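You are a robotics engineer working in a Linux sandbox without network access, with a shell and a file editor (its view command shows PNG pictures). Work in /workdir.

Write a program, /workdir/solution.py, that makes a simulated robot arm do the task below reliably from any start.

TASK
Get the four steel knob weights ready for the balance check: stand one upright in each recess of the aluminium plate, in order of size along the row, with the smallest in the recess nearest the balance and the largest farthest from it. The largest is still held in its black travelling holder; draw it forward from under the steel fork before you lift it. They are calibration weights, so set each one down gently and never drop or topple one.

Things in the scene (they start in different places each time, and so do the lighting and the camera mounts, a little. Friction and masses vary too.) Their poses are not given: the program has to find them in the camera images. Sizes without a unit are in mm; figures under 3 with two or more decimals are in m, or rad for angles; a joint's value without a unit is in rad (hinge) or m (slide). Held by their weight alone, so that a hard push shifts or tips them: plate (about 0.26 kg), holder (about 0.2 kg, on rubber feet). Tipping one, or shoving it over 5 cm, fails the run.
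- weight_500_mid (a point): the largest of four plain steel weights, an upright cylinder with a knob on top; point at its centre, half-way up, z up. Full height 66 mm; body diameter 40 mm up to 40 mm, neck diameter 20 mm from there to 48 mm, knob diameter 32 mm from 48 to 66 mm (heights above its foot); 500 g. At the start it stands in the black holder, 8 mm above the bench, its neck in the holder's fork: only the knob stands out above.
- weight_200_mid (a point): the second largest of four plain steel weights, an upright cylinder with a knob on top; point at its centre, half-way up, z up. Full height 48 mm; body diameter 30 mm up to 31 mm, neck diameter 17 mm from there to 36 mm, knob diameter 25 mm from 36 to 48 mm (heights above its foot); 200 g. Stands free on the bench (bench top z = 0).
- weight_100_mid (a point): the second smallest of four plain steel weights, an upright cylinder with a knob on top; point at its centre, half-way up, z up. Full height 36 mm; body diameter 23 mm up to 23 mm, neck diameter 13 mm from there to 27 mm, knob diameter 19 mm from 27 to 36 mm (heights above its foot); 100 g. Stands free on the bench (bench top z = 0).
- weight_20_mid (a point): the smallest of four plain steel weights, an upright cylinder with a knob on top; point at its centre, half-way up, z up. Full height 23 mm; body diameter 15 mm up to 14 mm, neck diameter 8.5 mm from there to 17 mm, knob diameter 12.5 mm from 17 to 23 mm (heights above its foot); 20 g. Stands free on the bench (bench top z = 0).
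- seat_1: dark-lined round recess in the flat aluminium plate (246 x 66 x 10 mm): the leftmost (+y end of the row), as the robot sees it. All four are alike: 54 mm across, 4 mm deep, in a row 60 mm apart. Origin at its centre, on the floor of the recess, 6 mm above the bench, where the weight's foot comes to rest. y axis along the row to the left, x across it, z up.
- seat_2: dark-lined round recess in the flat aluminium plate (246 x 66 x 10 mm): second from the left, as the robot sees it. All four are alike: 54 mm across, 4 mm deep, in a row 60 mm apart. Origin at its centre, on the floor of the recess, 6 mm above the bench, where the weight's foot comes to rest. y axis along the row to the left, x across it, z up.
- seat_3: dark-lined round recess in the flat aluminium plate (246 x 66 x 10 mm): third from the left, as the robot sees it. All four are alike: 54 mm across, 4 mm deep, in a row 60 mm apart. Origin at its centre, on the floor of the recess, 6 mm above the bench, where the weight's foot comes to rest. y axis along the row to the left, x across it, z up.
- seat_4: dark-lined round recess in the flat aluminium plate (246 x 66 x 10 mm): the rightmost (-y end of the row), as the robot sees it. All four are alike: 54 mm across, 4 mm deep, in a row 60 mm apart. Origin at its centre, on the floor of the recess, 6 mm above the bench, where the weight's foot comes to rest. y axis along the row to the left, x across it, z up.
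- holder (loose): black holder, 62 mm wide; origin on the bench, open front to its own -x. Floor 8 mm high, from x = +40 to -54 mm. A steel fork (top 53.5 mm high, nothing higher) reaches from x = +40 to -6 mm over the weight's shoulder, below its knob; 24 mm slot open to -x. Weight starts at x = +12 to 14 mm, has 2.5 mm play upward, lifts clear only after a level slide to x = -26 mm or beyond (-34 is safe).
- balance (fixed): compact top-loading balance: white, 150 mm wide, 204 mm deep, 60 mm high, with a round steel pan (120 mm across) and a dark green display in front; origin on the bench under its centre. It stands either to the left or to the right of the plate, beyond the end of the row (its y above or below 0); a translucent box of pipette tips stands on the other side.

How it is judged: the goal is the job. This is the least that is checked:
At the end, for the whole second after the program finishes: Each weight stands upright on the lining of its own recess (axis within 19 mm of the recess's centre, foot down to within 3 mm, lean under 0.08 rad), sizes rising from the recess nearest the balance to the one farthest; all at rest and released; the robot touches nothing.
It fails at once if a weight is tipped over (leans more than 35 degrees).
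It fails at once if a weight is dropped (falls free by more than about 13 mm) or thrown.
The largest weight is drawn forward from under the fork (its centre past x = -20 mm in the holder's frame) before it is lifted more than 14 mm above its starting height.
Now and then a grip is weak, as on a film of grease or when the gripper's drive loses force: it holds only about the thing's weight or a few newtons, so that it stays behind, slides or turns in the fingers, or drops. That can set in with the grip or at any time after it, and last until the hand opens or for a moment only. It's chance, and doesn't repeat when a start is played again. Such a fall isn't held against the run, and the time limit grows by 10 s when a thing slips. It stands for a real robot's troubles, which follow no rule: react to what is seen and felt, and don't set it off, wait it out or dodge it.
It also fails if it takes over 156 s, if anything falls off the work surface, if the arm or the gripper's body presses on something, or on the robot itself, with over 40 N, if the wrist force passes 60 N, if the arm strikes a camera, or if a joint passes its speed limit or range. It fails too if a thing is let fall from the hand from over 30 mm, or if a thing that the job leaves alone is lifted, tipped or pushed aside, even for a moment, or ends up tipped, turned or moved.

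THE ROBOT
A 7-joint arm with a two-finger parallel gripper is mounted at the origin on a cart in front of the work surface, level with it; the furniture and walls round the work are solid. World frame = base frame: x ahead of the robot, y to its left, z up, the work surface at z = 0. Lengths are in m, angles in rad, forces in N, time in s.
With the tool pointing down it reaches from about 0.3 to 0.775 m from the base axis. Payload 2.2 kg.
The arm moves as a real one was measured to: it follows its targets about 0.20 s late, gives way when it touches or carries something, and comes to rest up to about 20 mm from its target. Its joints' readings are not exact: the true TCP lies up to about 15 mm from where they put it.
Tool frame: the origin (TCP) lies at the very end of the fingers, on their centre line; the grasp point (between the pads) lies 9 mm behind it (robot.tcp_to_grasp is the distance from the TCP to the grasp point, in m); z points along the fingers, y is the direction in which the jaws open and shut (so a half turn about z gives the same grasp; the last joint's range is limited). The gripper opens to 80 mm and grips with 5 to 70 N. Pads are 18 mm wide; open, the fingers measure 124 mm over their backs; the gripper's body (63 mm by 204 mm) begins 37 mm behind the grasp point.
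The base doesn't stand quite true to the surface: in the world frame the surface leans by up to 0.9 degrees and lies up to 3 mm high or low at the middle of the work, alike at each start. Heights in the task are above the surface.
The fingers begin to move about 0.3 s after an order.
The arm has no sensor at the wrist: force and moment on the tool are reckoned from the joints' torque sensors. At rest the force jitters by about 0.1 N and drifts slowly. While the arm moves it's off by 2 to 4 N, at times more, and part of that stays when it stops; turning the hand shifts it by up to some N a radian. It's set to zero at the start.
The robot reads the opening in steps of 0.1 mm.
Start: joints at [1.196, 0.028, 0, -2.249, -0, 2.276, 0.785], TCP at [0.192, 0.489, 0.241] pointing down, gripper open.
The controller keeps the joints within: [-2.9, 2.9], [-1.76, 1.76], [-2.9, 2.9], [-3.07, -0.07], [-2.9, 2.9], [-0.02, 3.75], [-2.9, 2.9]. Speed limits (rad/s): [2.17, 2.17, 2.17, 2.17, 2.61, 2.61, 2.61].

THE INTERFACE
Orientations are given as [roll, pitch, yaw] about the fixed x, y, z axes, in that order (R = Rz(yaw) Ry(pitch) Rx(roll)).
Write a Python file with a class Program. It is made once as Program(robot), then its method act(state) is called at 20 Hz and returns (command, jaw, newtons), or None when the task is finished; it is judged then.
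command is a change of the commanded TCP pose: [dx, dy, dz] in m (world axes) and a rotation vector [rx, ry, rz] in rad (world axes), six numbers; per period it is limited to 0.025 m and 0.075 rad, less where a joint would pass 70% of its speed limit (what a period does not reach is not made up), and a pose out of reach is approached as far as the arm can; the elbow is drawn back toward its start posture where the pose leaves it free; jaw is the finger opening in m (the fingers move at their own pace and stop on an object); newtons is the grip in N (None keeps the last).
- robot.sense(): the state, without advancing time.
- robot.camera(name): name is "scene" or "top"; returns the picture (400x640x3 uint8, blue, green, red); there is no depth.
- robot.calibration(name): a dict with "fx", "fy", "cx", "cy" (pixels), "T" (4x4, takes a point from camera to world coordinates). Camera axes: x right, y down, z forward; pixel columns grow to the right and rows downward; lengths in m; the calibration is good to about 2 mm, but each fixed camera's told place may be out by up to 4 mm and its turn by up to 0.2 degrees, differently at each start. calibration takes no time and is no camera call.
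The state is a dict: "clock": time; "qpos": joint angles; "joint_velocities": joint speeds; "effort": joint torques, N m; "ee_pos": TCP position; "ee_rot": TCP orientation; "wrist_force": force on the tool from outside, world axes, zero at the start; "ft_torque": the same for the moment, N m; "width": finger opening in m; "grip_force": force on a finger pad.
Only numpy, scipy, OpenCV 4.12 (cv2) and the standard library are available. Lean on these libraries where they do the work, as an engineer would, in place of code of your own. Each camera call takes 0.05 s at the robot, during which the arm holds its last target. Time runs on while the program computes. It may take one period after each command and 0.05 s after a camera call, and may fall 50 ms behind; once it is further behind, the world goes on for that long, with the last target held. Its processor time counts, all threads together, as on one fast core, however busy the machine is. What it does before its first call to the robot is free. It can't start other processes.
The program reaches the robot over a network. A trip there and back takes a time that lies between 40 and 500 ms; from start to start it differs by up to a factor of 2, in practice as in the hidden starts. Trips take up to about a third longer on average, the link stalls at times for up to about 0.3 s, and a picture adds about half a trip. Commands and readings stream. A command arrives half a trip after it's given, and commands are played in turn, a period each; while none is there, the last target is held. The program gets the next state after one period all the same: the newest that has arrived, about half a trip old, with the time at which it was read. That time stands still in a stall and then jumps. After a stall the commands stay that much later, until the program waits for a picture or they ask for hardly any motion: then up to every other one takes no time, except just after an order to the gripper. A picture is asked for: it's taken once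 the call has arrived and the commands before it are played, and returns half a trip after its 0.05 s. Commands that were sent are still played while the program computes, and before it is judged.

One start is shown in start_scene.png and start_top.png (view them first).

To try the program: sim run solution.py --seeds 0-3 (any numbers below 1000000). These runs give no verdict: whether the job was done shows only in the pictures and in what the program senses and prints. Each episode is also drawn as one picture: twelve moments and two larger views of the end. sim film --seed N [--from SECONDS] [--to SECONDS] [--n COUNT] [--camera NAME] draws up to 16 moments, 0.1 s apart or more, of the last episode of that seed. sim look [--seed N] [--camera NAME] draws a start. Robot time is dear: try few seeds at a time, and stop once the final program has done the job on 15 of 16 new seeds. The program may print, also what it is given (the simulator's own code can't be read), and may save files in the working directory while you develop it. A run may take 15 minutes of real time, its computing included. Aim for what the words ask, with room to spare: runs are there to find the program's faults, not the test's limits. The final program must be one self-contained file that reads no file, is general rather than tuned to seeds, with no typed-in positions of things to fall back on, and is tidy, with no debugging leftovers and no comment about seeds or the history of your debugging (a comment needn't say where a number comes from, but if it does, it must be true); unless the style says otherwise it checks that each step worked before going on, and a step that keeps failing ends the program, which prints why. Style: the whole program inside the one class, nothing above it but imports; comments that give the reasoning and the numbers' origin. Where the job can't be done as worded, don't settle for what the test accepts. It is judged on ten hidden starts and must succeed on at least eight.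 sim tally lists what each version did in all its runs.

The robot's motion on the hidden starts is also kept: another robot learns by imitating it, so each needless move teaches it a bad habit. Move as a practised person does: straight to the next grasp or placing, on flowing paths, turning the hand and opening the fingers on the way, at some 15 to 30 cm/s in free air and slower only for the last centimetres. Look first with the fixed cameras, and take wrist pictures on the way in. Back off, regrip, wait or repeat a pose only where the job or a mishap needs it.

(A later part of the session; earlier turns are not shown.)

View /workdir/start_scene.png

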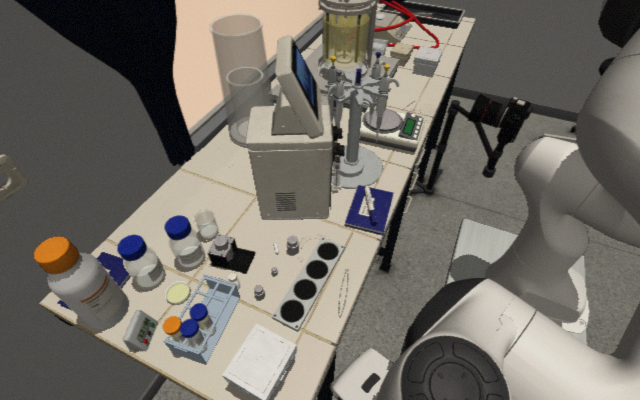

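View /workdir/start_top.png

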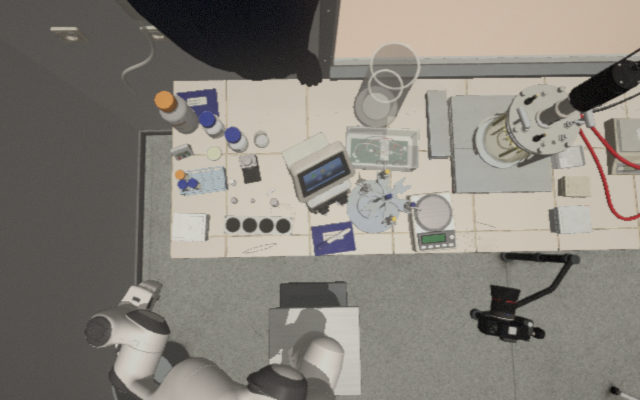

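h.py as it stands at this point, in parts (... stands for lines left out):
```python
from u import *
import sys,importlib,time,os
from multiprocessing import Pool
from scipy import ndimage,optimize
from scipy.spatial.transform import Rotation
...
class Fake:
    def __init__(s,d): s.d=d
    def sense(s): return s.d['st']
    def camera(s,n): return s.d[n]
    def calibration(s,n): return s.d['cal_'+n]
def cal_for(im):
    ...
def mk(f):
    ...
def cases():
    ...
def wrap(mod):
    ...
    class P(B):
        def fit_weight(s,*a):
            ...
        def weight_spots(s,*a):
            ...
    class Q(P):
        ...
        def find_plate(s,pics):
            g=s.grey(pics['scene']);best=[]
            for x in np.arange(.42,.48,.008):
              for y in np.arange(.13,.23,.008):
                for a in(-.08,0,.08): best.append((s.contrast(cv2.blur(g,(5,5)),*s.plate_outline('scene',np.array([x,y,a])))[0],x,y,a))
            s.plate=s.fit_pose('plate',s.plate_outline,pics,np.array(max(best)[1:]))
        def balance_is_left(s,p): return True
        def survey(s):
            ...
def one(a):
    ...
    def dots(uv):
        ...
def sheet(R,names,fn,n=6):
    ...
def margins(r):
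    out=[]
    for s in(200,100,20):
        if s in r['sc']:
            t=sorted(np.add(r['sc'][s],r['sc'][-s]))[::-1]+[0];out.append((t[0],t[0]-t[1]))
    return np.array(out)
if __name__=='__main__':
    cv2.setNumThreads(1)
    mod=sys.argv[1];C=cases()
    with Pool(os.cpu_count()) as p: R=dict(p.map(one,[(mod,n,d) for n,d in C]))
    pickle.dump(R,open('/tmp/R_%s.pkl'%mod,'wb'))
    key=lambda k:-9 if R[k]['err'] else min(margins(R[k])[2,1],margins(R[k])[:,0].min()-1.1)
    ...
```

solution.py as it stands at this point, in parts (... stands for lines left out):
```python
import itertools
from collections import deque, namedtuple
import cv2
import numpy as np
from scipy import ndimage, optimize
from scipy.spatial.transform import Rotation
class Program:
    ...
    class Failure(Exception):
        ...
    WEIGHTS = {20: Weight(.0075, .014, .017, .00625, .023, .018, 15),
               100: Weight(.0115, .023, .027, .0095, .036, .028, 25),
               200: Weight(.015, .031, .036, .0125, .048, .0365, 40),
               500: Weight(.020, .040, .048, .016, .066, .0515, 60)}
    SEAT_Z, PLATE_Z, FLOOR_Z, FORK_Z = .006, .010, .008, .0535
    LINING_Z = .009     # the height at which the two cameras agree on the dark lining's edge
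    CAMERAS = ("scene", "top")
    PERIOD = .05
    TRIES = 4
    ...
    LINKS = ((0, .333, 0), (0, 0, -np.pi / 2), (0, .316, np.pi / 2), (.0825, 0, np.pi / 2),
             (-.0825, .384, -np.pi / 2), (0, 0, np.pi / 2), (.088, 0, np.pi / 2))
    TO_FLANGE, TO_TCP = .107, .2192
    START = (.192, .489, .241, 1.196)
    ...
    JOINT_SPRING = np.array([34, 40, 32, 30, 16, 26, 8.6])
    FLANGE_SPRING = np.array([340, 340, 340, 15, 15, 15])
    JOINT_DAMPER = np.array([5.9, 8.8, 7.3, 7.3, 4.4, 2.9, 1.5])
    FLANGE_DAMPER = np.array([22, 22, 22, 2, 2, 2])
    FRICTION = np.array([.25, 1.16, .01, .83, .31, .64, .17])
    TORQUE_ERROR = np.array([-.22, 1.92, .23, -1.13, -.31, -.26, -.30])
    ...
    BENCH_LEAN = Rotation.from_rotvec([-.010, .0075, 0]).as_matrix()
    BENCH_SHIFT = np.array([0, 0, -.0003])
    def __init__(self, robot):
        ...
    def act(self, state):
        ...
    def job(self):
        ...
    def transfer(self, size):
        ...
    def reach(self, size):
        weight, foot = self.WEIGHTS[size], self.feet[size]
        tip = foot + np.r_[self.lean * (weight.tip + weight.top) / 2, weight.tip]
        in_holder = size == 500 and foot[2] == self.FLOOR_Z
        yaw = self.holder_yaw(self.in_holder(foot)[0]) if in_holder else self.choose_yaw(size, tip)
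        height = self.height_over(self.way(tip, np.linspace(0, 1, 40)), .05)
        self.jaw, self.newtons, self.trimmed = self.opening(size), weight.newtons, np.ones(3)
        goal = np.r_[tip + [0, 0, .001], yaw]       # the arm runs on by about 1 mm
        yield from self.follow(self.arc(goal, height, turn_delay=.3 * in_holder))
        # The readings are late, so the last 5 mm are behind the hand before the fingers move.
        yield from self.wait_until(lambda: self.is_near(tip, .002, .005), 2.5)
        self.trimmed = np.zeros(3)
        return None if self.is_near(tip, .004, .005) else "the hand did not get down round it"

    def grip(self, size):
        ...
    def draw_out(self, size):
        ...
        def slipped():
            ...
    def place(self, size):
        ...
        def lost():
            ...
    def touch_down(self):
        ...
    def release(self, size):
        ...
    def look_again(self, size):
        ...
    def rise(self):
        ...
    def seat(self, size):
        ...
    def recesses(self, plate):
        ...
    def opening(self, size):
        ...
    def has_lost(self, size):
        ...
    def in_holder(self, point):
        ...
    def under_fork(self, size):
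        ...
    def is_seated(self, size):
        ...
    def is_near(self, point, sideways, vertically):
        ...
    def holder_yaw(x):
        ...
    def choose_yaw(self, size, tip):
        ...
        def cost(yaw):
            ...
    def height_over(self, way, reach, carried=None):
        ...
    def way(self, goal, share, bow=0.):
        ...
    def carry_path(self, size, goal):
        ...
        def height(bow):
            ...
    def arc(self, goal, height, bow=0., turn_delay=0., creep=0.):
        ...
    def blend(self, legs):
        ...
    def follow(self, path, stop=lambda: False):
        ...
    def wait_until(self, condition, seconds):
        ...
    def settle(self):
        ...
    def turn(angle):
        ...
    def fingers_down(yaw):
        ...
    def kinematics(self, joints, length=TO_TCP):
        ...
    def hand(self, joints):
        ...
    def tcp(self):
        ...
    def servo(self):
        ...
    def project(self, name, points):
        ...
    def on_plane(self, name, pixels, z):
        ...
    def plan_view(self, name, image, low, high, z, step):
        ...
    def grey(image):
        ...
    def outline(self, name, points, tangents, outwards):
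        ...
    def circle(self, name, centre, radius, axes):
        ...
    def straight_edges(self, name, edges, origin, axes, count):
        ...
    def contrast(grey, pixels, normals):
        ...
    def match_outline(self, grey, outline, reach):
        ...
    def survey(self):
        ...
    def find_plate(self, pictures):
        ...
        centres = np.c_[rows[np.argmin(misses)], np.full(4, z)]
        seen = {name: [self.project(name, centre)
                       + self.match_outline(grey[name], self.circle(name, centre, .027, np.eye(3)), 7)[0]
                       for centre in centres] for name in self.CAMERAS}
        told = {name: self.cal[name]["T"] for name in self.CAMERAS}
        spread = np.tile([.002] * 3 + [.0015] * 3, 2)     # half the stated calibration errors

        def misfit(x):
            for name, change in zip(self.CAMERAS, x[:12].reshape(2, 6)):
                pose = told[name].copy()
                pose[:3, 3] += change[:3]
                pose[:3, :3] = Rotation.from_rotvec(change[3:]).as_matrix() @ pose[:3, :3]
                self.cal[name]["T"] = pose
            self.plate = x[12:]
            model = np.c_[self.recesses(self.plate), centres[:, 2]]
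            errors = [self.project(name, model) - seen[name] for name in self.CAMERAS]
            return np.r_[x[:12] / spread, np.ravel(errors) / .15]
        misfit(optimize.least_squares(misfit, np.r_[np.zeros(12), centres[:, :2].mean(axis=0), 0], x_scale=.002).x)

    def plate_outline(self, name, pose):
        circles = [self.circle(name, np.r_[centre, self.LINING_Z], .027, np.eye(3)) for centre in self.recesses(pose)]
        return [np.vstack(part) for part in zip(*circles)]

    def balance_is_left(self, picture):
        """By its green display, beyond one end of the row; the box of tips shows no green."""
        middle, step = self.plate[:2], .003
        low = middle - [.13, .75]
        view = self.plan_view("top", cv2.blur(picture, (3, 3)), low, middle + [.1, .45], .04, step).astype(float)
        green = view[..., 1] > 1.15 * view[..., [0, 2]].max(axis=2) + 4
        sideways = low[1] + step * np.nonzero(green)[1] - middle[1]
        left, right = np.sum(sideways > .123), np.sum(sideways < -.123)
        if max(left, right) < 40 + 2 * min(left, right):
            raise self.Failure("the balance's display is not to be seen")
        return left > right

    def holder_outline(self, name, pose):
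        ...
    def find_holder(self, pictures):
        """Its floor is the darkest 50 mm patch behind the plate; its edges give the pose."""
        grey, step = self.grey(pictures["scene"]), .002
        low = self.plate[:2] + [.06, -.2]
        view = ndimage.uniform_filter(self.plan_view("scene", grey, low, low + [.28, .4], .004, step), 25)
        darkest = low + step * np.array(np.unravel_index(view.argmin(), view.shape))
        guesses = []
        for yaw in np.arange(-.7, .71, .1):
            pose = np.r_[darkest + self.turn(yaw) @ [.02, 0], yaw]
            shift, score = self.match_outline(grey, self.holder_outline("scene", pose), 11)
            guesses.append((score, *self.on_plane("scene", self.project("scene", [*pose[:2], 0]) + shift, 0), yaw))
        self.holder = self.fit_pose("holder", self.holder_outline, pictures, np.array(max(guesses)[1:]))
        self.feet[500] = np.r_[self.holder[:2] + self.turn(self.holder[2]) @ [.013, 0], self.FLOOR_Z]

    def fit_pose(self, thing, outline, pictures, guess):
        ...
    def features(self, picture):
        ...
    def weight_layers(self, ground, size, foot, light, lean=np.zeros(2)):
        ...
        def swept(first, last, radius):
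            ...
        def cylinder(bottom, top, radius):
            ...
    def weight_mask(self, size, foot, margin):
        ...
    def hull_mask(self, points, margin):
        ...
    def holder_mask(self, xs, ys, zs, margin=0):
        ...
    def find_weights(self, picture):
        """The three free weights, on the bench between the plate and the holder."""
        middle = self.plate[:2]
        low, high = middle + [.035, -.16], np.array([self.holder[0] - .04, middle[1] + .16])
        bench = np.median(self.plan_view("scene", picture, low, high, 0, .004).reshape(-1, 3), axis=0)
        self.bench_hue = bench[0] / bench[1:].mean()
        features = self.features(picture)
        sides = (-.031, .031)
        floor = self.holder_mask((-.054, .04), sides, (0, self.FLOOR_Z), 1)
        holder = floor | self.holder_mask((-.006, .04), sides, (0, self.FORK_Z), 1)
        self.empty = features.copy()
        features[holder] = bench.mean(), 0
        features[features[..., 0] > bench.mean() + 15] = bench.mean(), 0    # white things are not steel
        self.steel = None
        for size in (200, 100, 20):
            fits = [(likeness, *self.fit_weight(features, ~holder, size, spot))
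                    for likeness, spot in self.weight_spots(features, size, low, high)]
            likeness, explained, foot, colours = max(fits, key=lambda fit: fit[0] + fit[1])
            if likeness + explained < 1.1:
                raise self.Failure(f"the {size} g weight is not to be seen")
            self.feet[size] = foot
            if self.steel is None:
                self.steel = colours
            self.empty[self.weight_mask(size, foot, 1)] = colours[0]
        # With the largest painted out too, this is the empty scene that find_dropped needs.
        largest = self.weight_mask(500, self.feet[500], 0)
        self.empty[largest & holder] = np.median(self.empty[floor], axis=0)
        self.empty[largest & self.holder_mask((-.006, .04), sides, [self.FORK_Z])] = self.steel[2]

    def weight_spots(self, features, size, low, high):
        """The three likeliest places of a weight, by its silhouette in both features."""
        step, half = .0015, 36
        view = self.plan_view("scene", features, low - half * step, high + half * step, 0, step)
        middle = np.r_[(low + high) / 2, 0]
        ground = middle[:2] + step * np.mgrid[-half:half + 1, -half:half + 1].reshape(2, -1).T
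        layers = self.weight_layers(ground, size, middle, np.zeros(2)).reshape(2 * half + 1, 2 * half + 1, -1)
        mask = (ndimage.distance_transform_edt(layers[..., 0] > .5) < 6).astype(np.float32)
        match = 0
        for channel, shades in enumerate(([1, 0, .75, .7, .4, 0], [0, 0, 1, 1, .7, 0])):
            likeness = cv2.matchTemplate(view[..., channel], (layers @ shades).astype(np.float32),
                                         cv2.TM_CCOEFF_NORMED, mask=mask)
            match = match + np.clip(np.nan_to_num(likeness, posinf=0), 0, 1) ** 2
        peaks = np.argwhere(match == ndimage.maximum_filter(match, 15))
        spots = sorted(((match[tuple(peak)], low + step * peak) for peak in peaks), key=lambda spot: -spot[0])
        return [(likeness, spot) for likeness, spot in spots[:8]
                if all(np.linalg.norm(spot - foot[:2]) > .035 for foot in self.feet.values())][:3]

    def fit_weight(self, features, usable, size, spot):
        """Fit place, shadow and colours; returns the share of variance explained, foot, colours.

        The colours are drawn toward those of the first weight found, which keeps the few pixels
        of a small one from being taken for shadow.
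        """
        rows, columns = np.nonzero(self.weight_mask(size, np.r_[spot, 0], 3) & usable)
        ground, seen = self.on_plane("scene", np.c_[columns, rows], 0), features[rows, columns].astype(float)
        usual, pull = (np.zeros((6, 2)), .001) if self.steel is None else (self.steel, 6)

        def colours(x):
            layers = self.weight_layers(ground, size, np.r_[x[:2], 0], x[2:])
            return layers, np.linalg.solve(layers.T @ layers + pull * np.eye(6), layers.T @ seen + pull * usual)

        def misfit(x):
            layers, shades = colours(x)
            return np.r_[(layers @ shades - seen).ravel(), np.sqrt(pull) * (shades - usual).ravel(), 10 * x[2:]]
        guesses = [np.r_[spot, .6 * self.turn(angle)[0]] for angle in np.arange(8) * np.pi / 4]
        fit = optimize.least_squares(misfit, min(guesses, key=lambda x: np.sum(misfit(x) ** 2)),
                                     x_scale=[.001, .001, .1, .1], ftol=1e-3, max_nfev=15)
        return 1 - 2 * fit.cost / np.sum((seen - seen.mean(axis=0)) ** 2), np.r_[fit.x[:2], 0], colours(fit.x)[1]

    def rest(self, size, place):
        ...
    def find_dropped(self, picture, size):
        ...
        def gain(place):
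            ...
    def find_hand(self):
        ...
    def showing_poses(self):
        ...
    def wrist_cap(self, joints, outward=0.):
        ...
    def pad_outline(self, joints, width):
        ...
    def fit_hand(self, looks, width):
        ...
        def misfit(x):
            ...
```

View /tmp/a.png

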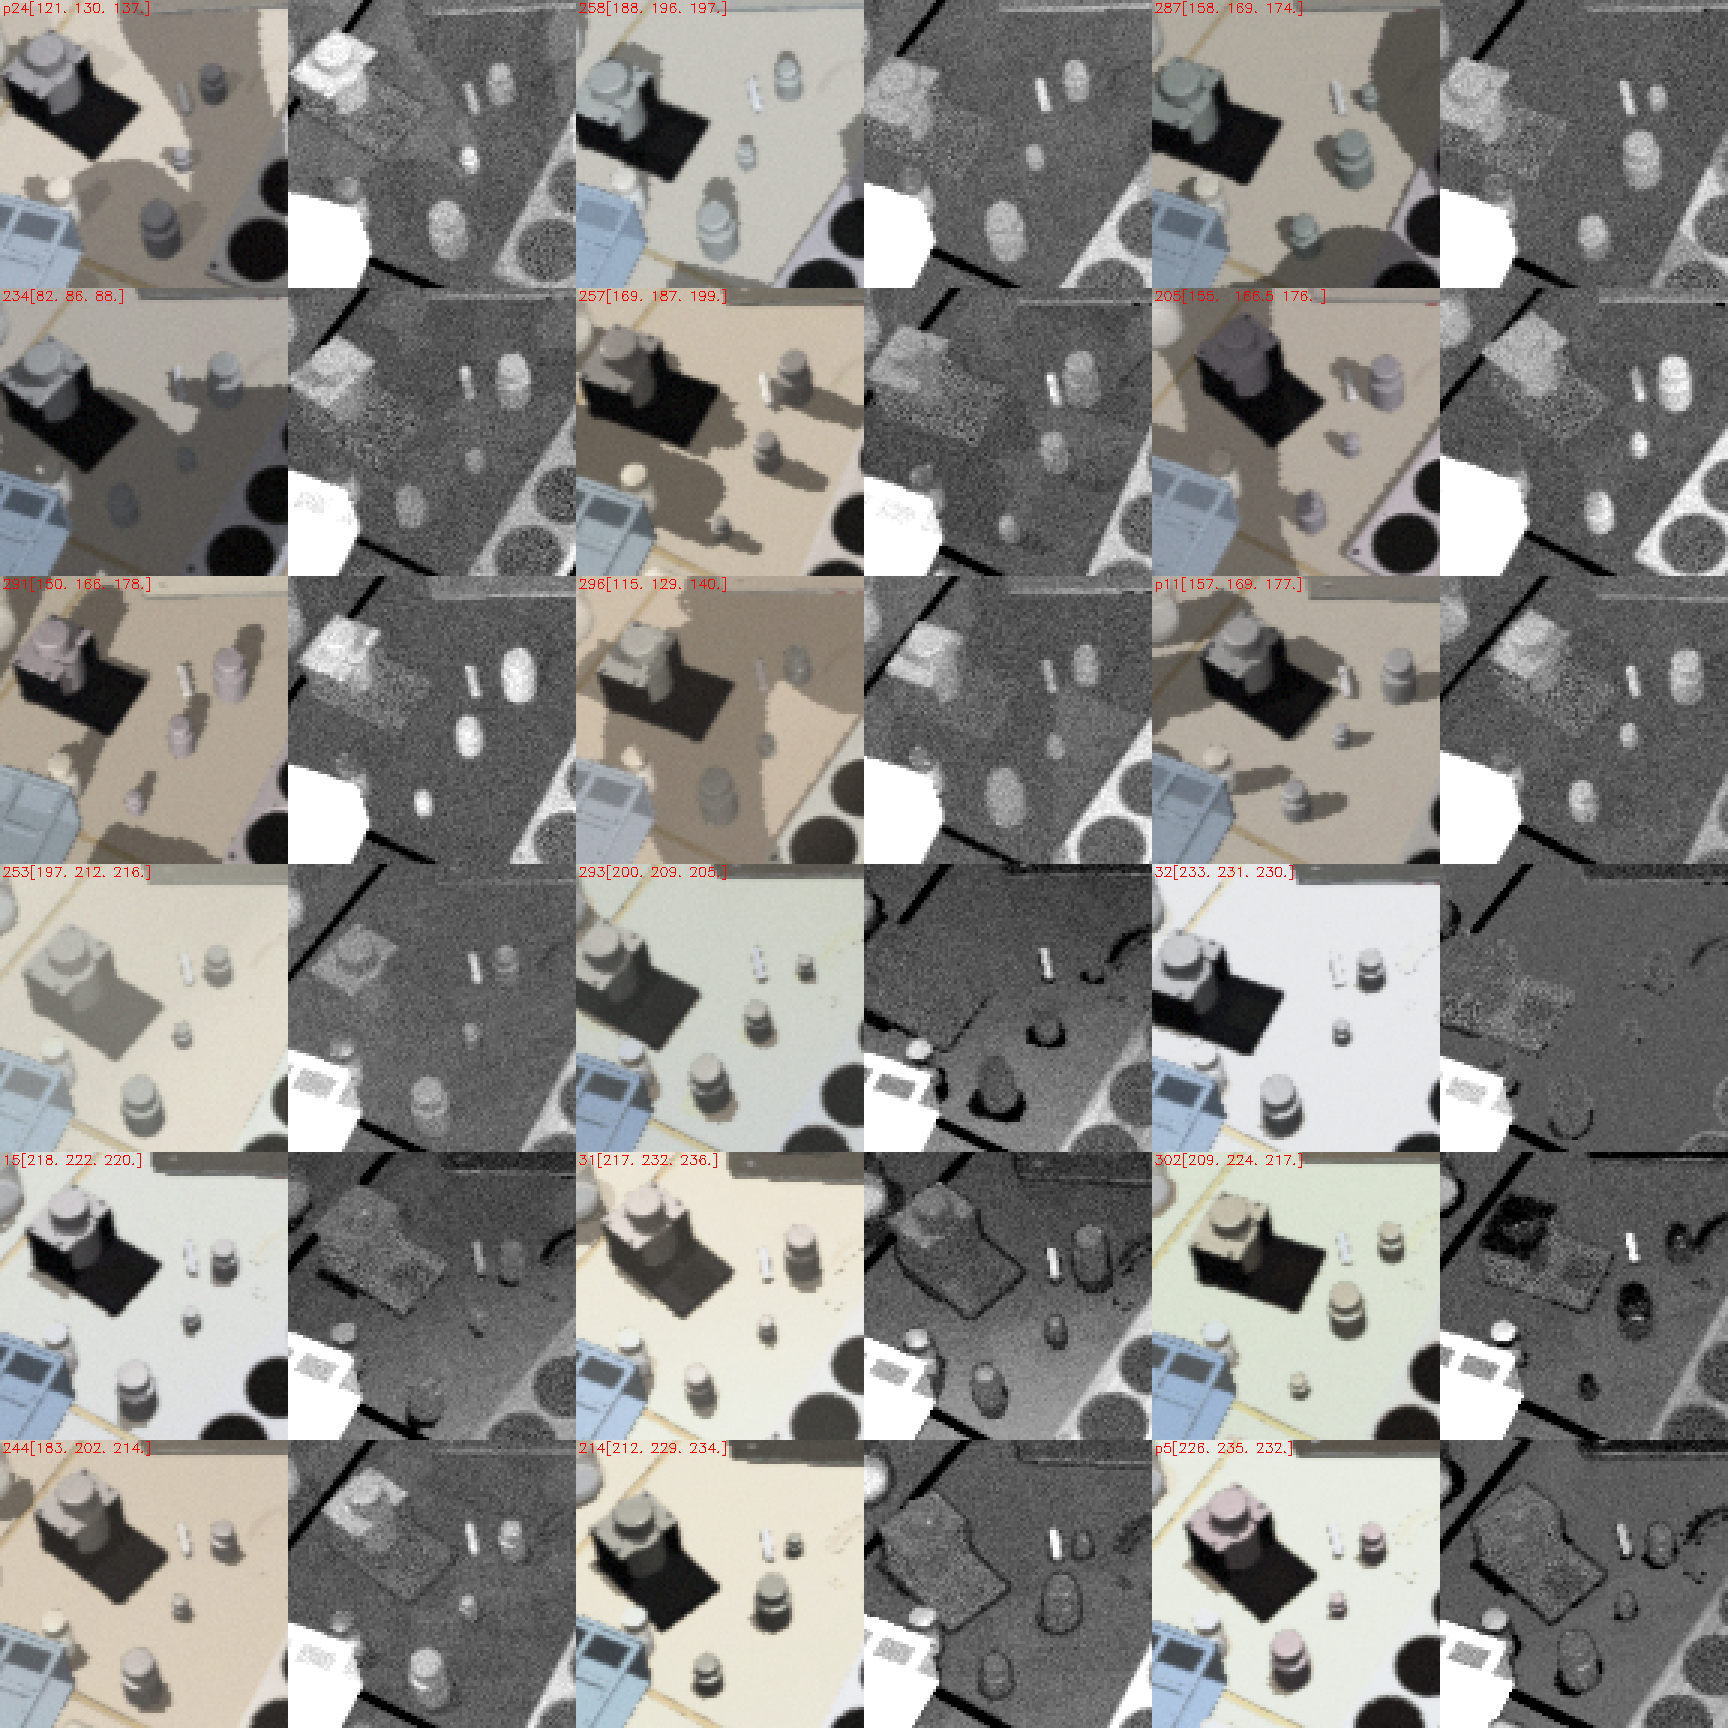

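```bash
cd /workdir && python3 - <<'E'
s=open('solution.py').read()
def rep(a,b):
    global s
    assert s.count(a)==1,a
    s=s.replace(a,b)
rep("""        bench = np.median(self.plan_view("scene", picture, low, high, 0, .004).reshape(-1, 3), axis=0)
""","""        colours = self.plan_view("scene", picture, low, high, 0, .004).reshape(-1, 3)
        bench, lit = np.median(colours, axis=0), np.percentile(colours.mean(axis=1), 95)
""")
rep("""features[features[..., 0] > bench.mean() + 15] = bench.mean(), 0    # white things are not steel""",
"""features[features[..., 0] > lit + 10] = lit, 0      # white things are not steel""")
rep("""            match = match + np.clip(np.nan_to_num(likeness, posinf=0), 0, 1) ** 2
""","""            match = match + self.evidence(np.clip(np.nan_to_num(likeness, posinf=0), 0, 1) ** 2)
""")
a=s.index("        def misfit(x):\n            layers, shades = colours(x)");b=s.index("    def rest(")
s=s[:a]+'''        def residuals(x):
            layers, shades = colours(x)
            return np.vstack([layers @ shades - seen, np.sqrt(pull) * (shades - usual)])
        variance = np.sum((seen - seen.mean(axis=0)) ** 2, axis=0)

        def evidence(x):
            return self.evidence(1 - np.sum(residuals(x) ** 2, axis=0) / variance).sum()
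        x = max((np.r_[spot, .6 * self.turn(angle)[0]] for angle in np.arange(8) * np.pi / 4), key=evidence)
        # Each feature counts by how well it fits, so that another thing's shadow cannot pull the fit.
        for _ in range(2):
            noise = np.sqrt(np.mean(residuals(x) ** 2, axis=0) + 25)
            x = optimize.least_squares(lambda x: np.r_[(residuals(x) / noise).ravel(), x[2:]], x,
                                       x_scale=[.001, .001, .1, .1], ftol=1e-3, max_nfev=8).x
        return evidence(x), np.r_[x[:2], 0], colours(x)[1]

    @staticmethod
    def evidence(explained):
        """The log-likelihood gain of a fit that explains this share of a feature's variance. A close
        fit in one feature outweighs loose fits in both, for the light may spoil either."""
        return -np.log(1 - np.clip(explained, 0, .97))

'''+s[b:]
rep("if likeness + explained < 1.1:","if likeness + explained < .5:")
open('v14.py','w').write(s)
h=open('h.py').read()
h=h.replace("""        def balance_is_left""","""        def fit_pose(s,thing,outline,pics,guess):
            s.cal['b']=s.cal['scene'];return super().fit_pose(thing,outline,{'scene':pics['scene'],'b':pics['scene']},guess)
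        def balance_is_left""")
h=h.replace("np.arange(.42,.48,.008)","np.arange(.41,.49,.006)").replace("np.arange(.13,.23,.008)","np.arange(.11,.25,.006)")
h=h.replace("min(margins(R[k])[2,1],margins(R[k])[:,0].min()-1.1)","margins(R[k])[:,1].min()")
h+='''    O=pickle.load(open('/tmp/R_v13.pkl','rb'))
    df={k:[np.linalg.norm(R[k]['feet'][s]-O[k]['feet'][s])*1000 for s in(200,100,20)] for k in R if not R[k]['err'] and not O[k]['err']}
    w=sorted(df,key=lambda k:-max(df[k]))[:24];print([(k,np.round(df[k],1).tolist()) for k in w]);print(np.median(list(df.values()),0));sheet(R,w,'/tmp/b.png')
    print('min best',sorted((margins(r)[:,0].min().round(2),k) for k,r in R.items() if not r['err'])[:8])
'''
open('h.py','w').write(h)
E
time OMP_NUM_THREADS=1 OPENBLAS_NUM_THREADS=1 python3 h.py v14
```

View /tmp/a.png

View /tmp/b.png

```text
253 the holder is not to be seen []
244  [4.15 1.08 6.36 4.45 6.61 5.32]
234  [4.66 1.15 4.36 2.01 4.   1.61]
258  [4.63 1.25 5.55 3.51 4.96 2.53]
293  [4.16 1.32 5.66 4.12 5.79 4.31]
67  [4.24 1.39 5.49 3.51 4.87 3.82]
46  [4.79 1.66 6.71 4.55 6.79 5.4 ]
p21  [4.86 1.77 6.44 4.22 5.92 4.96]
20  [5.1  1.82 7.66 5.53 6.82 4.94]
287  [7.46 4.66 4.18 2.99 3.91 1.83]
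296  [5.95 3.33 4.67 3.25 3.   1.85]
p12  [5.13 1.86 7.52 5.37 6.64 4.79]
257  [4.74 1.88 5.7  2.99 3.96 1.99]
278  [5.34 1.93 7.69 5.39 8.07 7.06]
p22  [5.09 1.93 6.86 5.06 6.44 5.32]
248  [5.42 2.   6.44 4.1  6.03 3.95]
56  [5.86 2.03 7.69 5.28 7.15 6.06]
p17  [5.52 2.07 7.4  5.05 6.42 4.64]
68  [5.3  2.1  6.97 5.06 7.09 5.97]
43  [5.45 2.11 8.09 6.22 8.3  6.82]
p16  [5.47 2.12 6.74 5.08 4.2  2.51]
p13  [6.83 4.62 4.58 2.15 6.12 2.54]
224  [5.46 2.16 7.35 5.47 8.28 6.68]
266  [5.76 2.18 7.34 4.89 8.38 6.99]
205 1.8945925199999998
[('p24', [0.3, 0.2, 107.0]), ('307', [0.3, 1.8, 0.0]), ('63', [0.0, 0.9, 1.6]), ('269', [1.5, 0.5, 0.4]), ('67', [1.5, 0.3, 0.4]), ('274', [1.4, 0.7, 0.5]), ('21', [0.1, 0.2, 1.4]), ('p13', [0.1, 1.3, 0.1]), ('285', [0.0, 1.3, 0.4]), ('216', [1.3, 1.2, 0.3]), ('23', [0.2, 1.2, 0.0]), ('209', [1.2, 0.3, 0.2]), ('202', [1.2, 0.4, 0.2]), ('300', [0.1, 1.2, 0.1]), ('304', [1.1, 0.5, 0.1]), ('286', [0.2, 1.1, 0.1]), ('p0', [0.2, 0.2, 1.0]), ('49', [1.0, 0.3, 0.8]), ('230', [0.0, 0.1, 0.9]), ('271', [0.1, 0.3, 0.9]), ('p14', [0.9, 0.6, 0.2]), ('254', [0.9, 0.1, 0.1]), ('319', [0.0, 0.8, 0.1]), ('296', [0.2, 0.8, 0.3])]
[0.11 0.09 0.07]
min best [(np.float64(3.0), '296'), (np.float64(3.84), 'p24'), (np.float64(3.91), '287'), (np.float64(3.96), '257'), (np.float64(4.0), '234'), (np.float64(4.06), '44'), (np.float64(4.15), '244'), (np.float64(4.16), '293')]

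real	0m34.853s
user	2m1.471s
sys	0m0.897s
```

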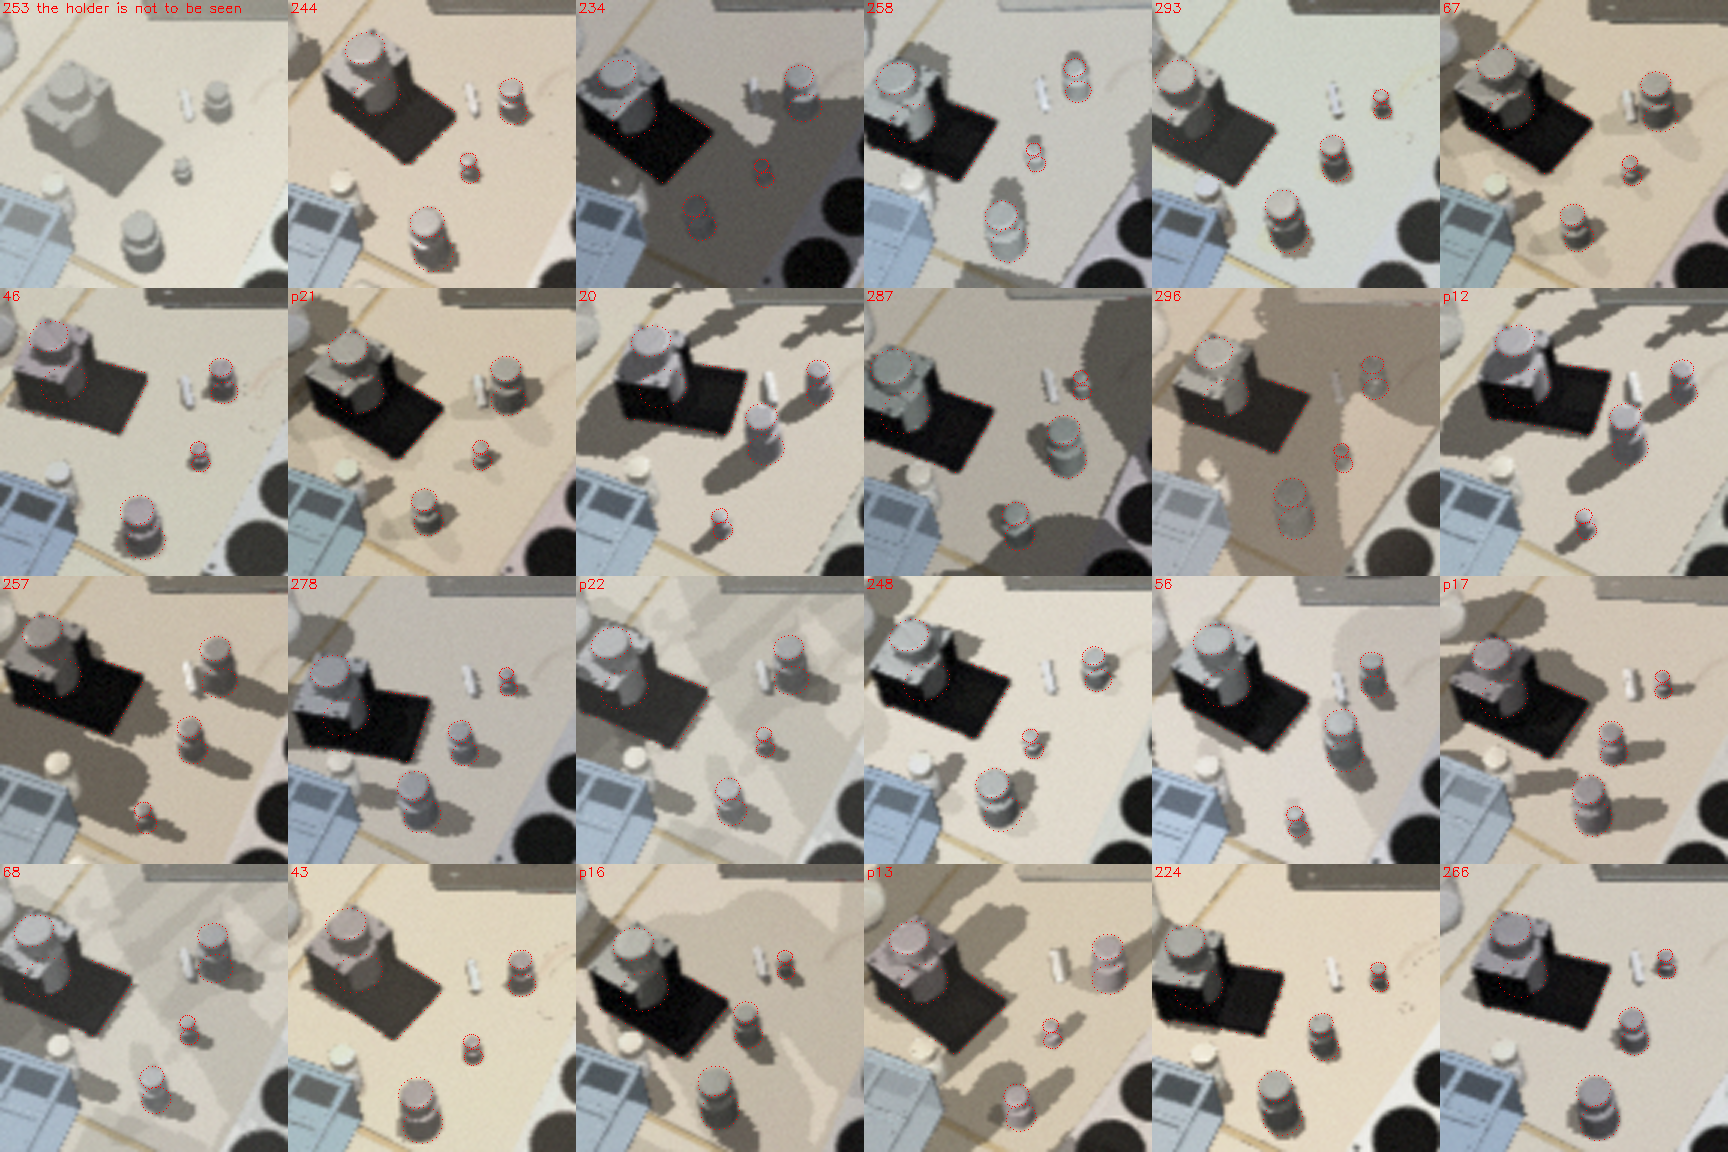

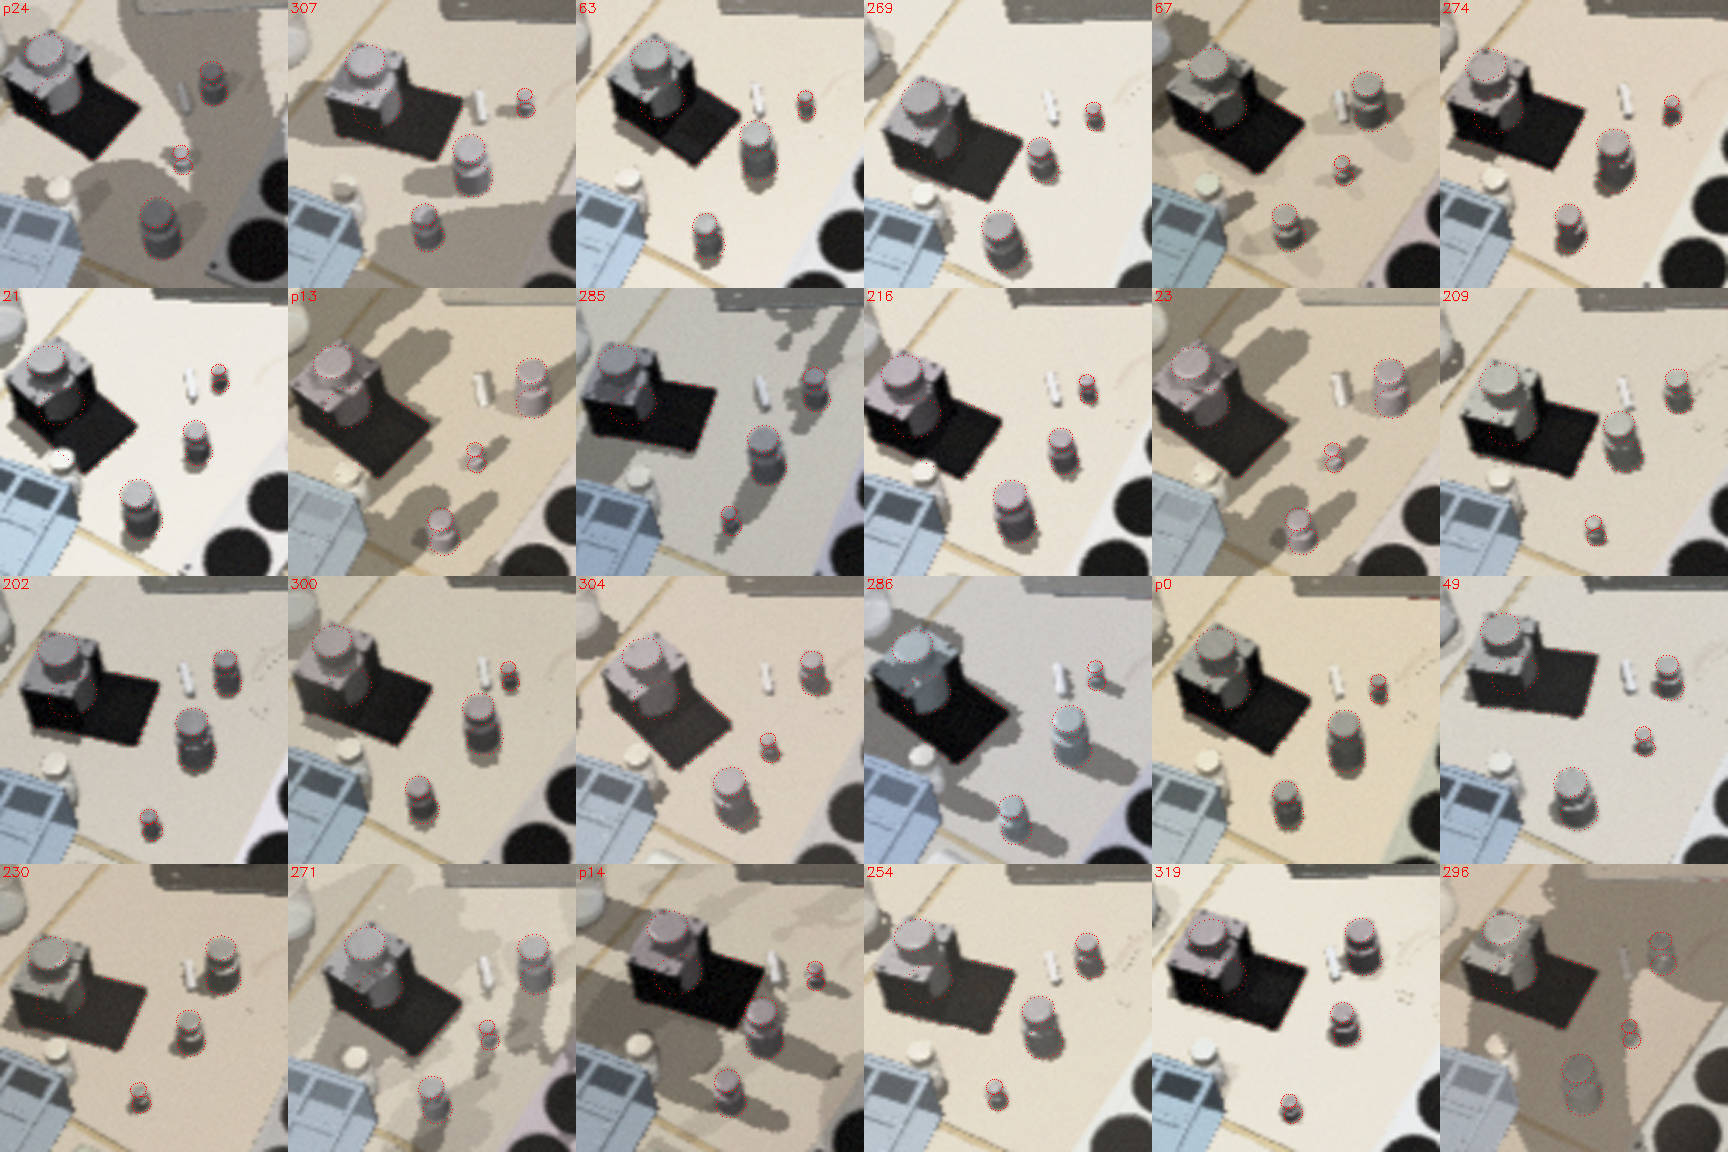

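```bash
cd /workdir && cat > t13.py <<'E'
from h import *
C=dict(cases());d=C['253'];P,Q=wrap('v14');v=Q(Fake(d));v.sc={};v.name='253'
try:v.survey()
except Exception as e:print(e)
print(v.plate)
g=v.grey(d['scene']);low=v.plate[:2]+[.06,-.2]
view=v.plan_view('scene',g,low,low+[.28,.4],.004,.002);u=ndimage.uniform_filter(view,25);print(low+.002*np.array(np.unravel_index(u.argmin(),u.shape)),u.min())
cv2.imwrite('/tmp/a.png',np.vstack([cv2.resize(d['scene'],(800,500)),cv2.cvtColor(cv2.resize(view[::-1,::-1],(800,560)).astype(np.uint8),8)]))
R=pickle.load(open('/tmp/R_v14.pkl','rb'))
H=np.array([r['holder'] for r in R.values() if not r['err']]);Pl=np.array([r['plate'] for r in R.values() if not r['err']])
np.set_printoptions(precision=3)
print(H.min(0),H.max(0),(H-Pl).min(0),(H-Pl).max(0))
print(sorted((margins(r)[2,0]-margins(r)[2,1]).round(2) for r in R.values() if not r['err'])[-8:])
E
python3 t13.py
```

View /tmp/a.png

```text
the holder is not to be seen
[0.42 0.19 0.04]
[0.64 0.39] 117.76427
[ 0.615  0.177 -0.299] [0.661 0.228 0.302] [ 0.18  -0.013 -0.406] [0.241 0.099 0.376]
[np.float64(2.39), np.float64(2.42), np.float64(2.42), np.float64(2.52), np.float64(2.54), np.float64(2.65), np.float64(3.05), np.float64(3.57)]
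```

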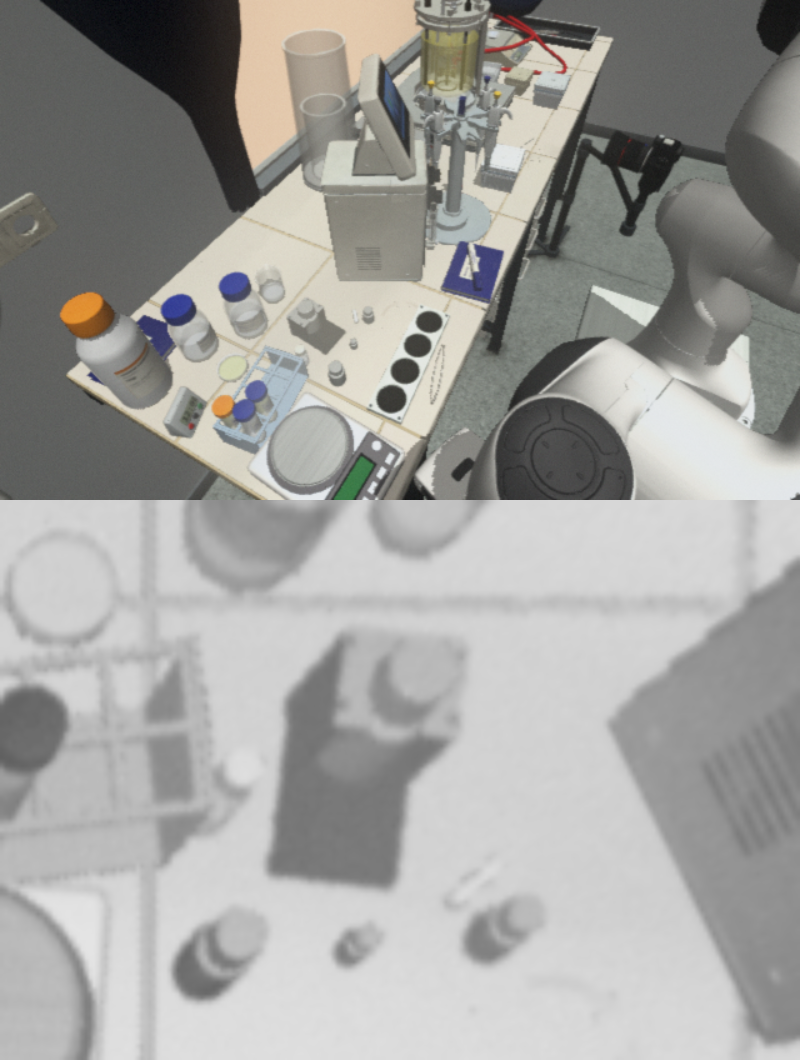

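```bash
cd /workdir && python3 - <<'E'
s=open('v14.py').read()
def rep(a,b):
    global s
    assert s.count(a)==1,a
    s=s.replace(a,b)
rep('''"""Its floor is the darkest 50 mm patch behind the plate; its edges give the pose."""''','''"""Its floor is one of the darkest 50 mm patches behind the plate; its edges give the pose."""''')
rep("""        darkest = low + step * np.array(np.unravel_index(view.argmin(), view.shape))
        guesses = []
        for yaw in np.arange(-.7, .71, .1):
            pose = np.r_[darkest + self.turn(yaw) @ [.02, 0], yaw]
""","""        patches = sorted(np.argwhere(view == ndimage.minimum_filter(view, 41)), key=lambda patch: view[tuple(patch)])
        guesses = []
        for patch, yaw in itertools.product(patches[:3], np.arange(-.6, .61, .1)):
            pose = np.r_[low + step * patch + self.turn(yaw) @ [.02, 0], yaw]
""")
rep("""            likeness, explained, foot, colours = max(fits, key=lambda fit: fit[0] + fit[1])
            if likeness + explained < .5:
""","""            likeness, evidence, foot, colours = max(fits, key=lambda fit: fit[0] + fit[1])
            if likeness + evidence < 2:     # weights scored 3 or more in some 200 sample pictures
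""")
rep("""        colours = self.plan_view("scene", picture, low, high, 0, .004).reshape(-1, 3)
        bench, lit = np.median(colours, axis=0), np.percentile(colours.mean(axis=1), 95)
""","""        samples = self.plan_view("scene", picture, low, high, 0, .004).reshape(-1, 3)
        # Most of the bench may lie in the arm's shadow, so its lit brightness is not the median.
        bench, lit = np.median(samples, axis=0), np.percentile(samples.mean(axis=1), 95)
""")
rep("returns the share of variance explained, foot, colours.","returns the fit's evidence, the foot and the colours.")
rep("""        yield from self.follow(self.arc(goal, height, turn_delay=.3 * in_holder))
""","""        force = self.state["wrist_force"]

        def blocked():
            return np.linalg.norm(self.state["wrist_force"] - force) > 15     # well above the reading's error
        if not (yield from self.follow(self.arc(goal, height, turn_delay=.3 * in_holder), blocked)):
            return "the hand met something on the way"
""")
open('v14.py','w').write(s)
E
OMP_NUM_THREADS=1 OPENBLAS_NUM_THREADS=1 python3 h.py v14 | (head -4; tail -4) | cut -c1-400
python3 - <<'E'
import pickle,glob,numpy as np
R=pickle.load(open('/tmp/R_v14.pkl','rb'));O=pickle.load(open('/tmp/R_v13.pkl','rb'))
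print([k for k in R if R[k]['err']], sorted((round(np.linalg.norm(R[k]['feet'][500]-O[k]['feet'][500])*1000,1),k) for k in R if 500 in O[k]['feet'])[-5:],max(r['t'] for r in R.values()),np.median([r['t'] for r in R.values()]))
for f in sorted(glob.glob('/workdir/ex/r_*.pkl')):
    log,_=pickle.load(open(f,'rb'));F=np.array([l[0]['wrist_force'] for l in log if l[6]>0]);print(np.linalg.norm(F[:,None]-F[::5],axis=2).max().round(1),end=' ')
E
```

```text
244  [4.15 1.08 6.36 4.45 6.61 5.32]
234  [4.66 1.15 4.36 2.01 4.   1.61]
258  [4.63 1.25 5.55 3.51 4.96 2.53]
293  [4.16 1.32 5.66 4.12 5.79 4.31]
[] [(np.float64(0.0), 'p5'), (np.float64(0.0), 'p6'), (np.float64(0.0), 'p7'), (np.float64(0.0), 'p8'), (np.float64(0.0), 'p9')] 0.852189881000001 0.7260124129999994
8.9 14.1 12.4 5.9 7.0 6.4 6.0 5.4 5.8 6.3 8.2 8.3 7.2 8.2 7.8
```

```bash
cd /workdir && cp v14.py solution.py && cat solution.py devtail.py > dev.py && sim run dev.py --seeds 103,106,234,253 | grep -v "after release"; sim tally | tail -2
```

```text
seed 103: ran (40.51 s, 3.12 s of it while the program computed)
  peaks (forces smoothed over 0.04 s; joint_speed as a share of its limit): {'wrist_N': 5.61, 'joint_speed': 0.51}
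  printed:
    20 pick t7.2 [0.2 0.7 1. ] w 11.3 yaw 90 
    20 down t9.9 [0.6 0.6 0.1] w 11.3 F [-2.3  0.8  2.5]
    20 g seated at 10.6 s
    100 pick t14.5 [ 0.5  0.5 -0.3] w 18.1 yaw 78 
    100 down t17.6 [0.3 1.8 0.3] w 17.9 F [-0.8  0.9  1.5]
    100 g seated at 18.1 s
    200 pick t21.4 [ 1.  -0.5 -0.1] w 23.9 yaw 90 
    200 down t24.1 [0.7 0.1 0.3] w 23.9 F [-0.7  1.1 -0.1]
    200 g seated at 24.6 s
    500 pick t28.0 [ 0.5 -0.9 -1.1] w 31.0 yaw 42 
    500 pick t29.2 [ 0.5 -0.9 -1. ] w 31.0 yaw 60 
    500 down t32.4 [0.9 0.3 0.2] w 31.0 F [-1.   1.2 -0.3]
    500 g seated at 32.9 s
    20 final off-centre [ 0.3 -0.5] 
    100 final off-centre [-0.6  1. ] 
    200 final off-centre [-0.1  0. ] 
    500 final off-centre [0.8 0.9] 
    holder moved [-0.1  0.2  3.8] joint err [ 3.4 11.1  2.5 -5.2 -2.2 -0.6  0. ]
    plate moved [ 0.1  0.1 -1.2]
seed 106: ran (37.14 s, 2.94 s of it while the program computed)
  peaks (forces smoothed over 0.04 s; joint_speed as a share of its limit): {'wrist_N': 5.59, 'joint_speed': 0.51}
  printed:
    20 pick t6.1 [0.4 0.9 0.1] w 11.5 yaw 108 
    20 down t9.1 [ 0.7  0.5 -0.2] w 11.5 F [-4.1 -1.8  4. ]
    20 g seated at 9.5 s
    100 pick t12.0 [ 1.3 -1.4  0.1] w 18.1 yaw 105 
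    100 down t14.7 [ 0.5  0.1 -0. ] w 18.1 F [-3.3 -1.2  2.2]
    100 g seated at 15.2 s
    200 pick t18.1 [ 0.9 -1.1 -0.3] w 24.0 yaw 78 
    200 down t20.8 [-0.3  1.6 -0.1] w 24.0 F [-1.6 -0.8  1.3]
    200 g seated at 21.3 s
    500 pick t24.5 [-0.1  0.8 -0.9] w 31.0 yaw 42 
    500 pick t25.8 [-0.1  0.8 -1. ] w 31.0 yaw 60 
    500 down t28.8 [ 0.7  0.1 -0.4] w 31.0 F [-2.3 -1.3  1.4]
    500 g seated at 29.4 s
    20 final off-centre [ 0.3 -1.7] 
    100 final off-centre [-1.9  2.9] 
    200 final off-centre [-2.3  2.3] 
    500 final off-centre [ 0.7 -2.2] 
    holder moved [0. 0. 0.] joint err [-1.3  7.7  3.2 -5.5  5.  -1.5  0. ]
    plate moved [ 0.1 -0.1 -2.2]
seed 234: ran (36.66 s, 2.72 s of it while the program computed)
  peaks (forces smoothed over 0.04 s; joint_speed as a share of its limit): {'wrist_N': 5.6, 'joint_speed': 0.53}
  printed:
    20 pick t5.5 [ 1.6  1.4 -0.9] w 11.5 yaw 117 
    20 down t8.1 [-0.3  0.4 -0.2] w 11.5 F [-1.4  1.1  4.5]
    20 g seated at 8.6 s
    100 pick t11.0 [ 0.6 -0.6 -0.2] w 18.1 yaw 90 
    100 down t13.9 [ 0.   0.8 -0.3] w 18.1 F [-0.2 -0.3  5. ]
    100 g seated at 14.3 s
    200 pick t16.8 [ 1.2 -0.6  0. ] w 24.0 yaw 102 
    200 down t19.4 [ 0.1  1.4 -0.1] w 24.0 F [-0.7  0.1  2.1]
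    200 g seated at 19.8 s
    500 pick t23.1 [ 0.   0.2 -0.8] w 31.1 yaw 42 
    500 pick t24.4 [ 0.   0.2 -1. ] w 31.0 yaw 60 
    500 down t27.6 [ 0.9  1.1 -0.6] w 31.0 F [-1.9  0.2 -1.1]
    500 g seated at 28.3 s
    20 final off-centre [-1.3  0.8] 
    100 final off-centre [-1.5  2.5] 
    200 final off-centre [-0.6  2.1] 
    500 final off-centre [0.8 2.6] 
    holder moved [-0.   0.  -0.5] joint err [ 1.8  7.9  3.8 -3.   1.9 -0.4  0. ]
    plate moved [ 0.3 -0.2  2.3]
seed 253: ran (48.17 s, 3.68 s of it while the program computed)
  peaks (forces smoothed over 0.04 s; joint_speed as a share of its limit): {'wrist_N': 5.42, 'joint_speed': 0.52}
  printed:
    20 pick t5.5 [ 1.2  1.1 -0.9] w 11.5 yaw 129 
    20 down t8.4 [ 0.5 -0.2  0.1] w 11.5 F [2.5 2.2 2.7]
    20 g seated at 9.1 s
    100 pick t12.3 [ 0.4  0.4 -0.1] w 17.9 yaw 93 
    100 g: it slipped out of the fingers; looking again
    100 pick t22.6 [ 0.3  1.  -0.2] w 17.9 yaw 93 
    100 down t25.5 [0.6 0.2 0.1] w 17.9 F [1.3 1.9 0.9]
    100 g seated at 26.0 s
    200 pick t28.5 [ 0.7 -0.3 -0.2] w 24.0 yaw 75 
    200 down t31.5 [0.4 1.7 0.4] w 24.0 F [-0.1  1.3 -0. ]
    200 g seated at 32.0 s
    500 pick t35.2 [ 0.2 -0.2 -0.7] w 31.0 yaw 42 
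    500 pick t36.4 [ 0.2 -0.2 -0.8] w 31.3 yaw 60 
    500 down t39.5 [1.7 1.  2.3] w 30.9 F [ 1.6  2.1 -1.4]
    500 g seated at 40.0 s
    20 final off-centre [-0.8 -1. ] 
    100 final off-centre [-0.5 -2.5] 
    200 final off-centre [-0.1  0.8] 
    500 final off-centre [2.1 1.2] 
    holder moved [0. 0. 0.] joint err [-0.1  9.6  1.6 -7.3  1.5 -1.9  0. ]
    plate moved [ 0.3 -0.1  1.7]
seed 103 drawn, picture: /workdir/pics/film_57_103.png
seed 106 drawn, picture: /workdir/pics/film_57_106.png
seed 234 drawn, picture: /workdir/pics/film_57_234.png
seed 253 drawn, picture: /workdir/pics/film_57_253.png
4 run
version 14, dev.py: 4 runs, on seeds 103,106,234,253; peak wrist force 6 N, highest fall 0 mm, largest shift of a thing to be left alone 0 mm
The program as it stands hasn't run.
```

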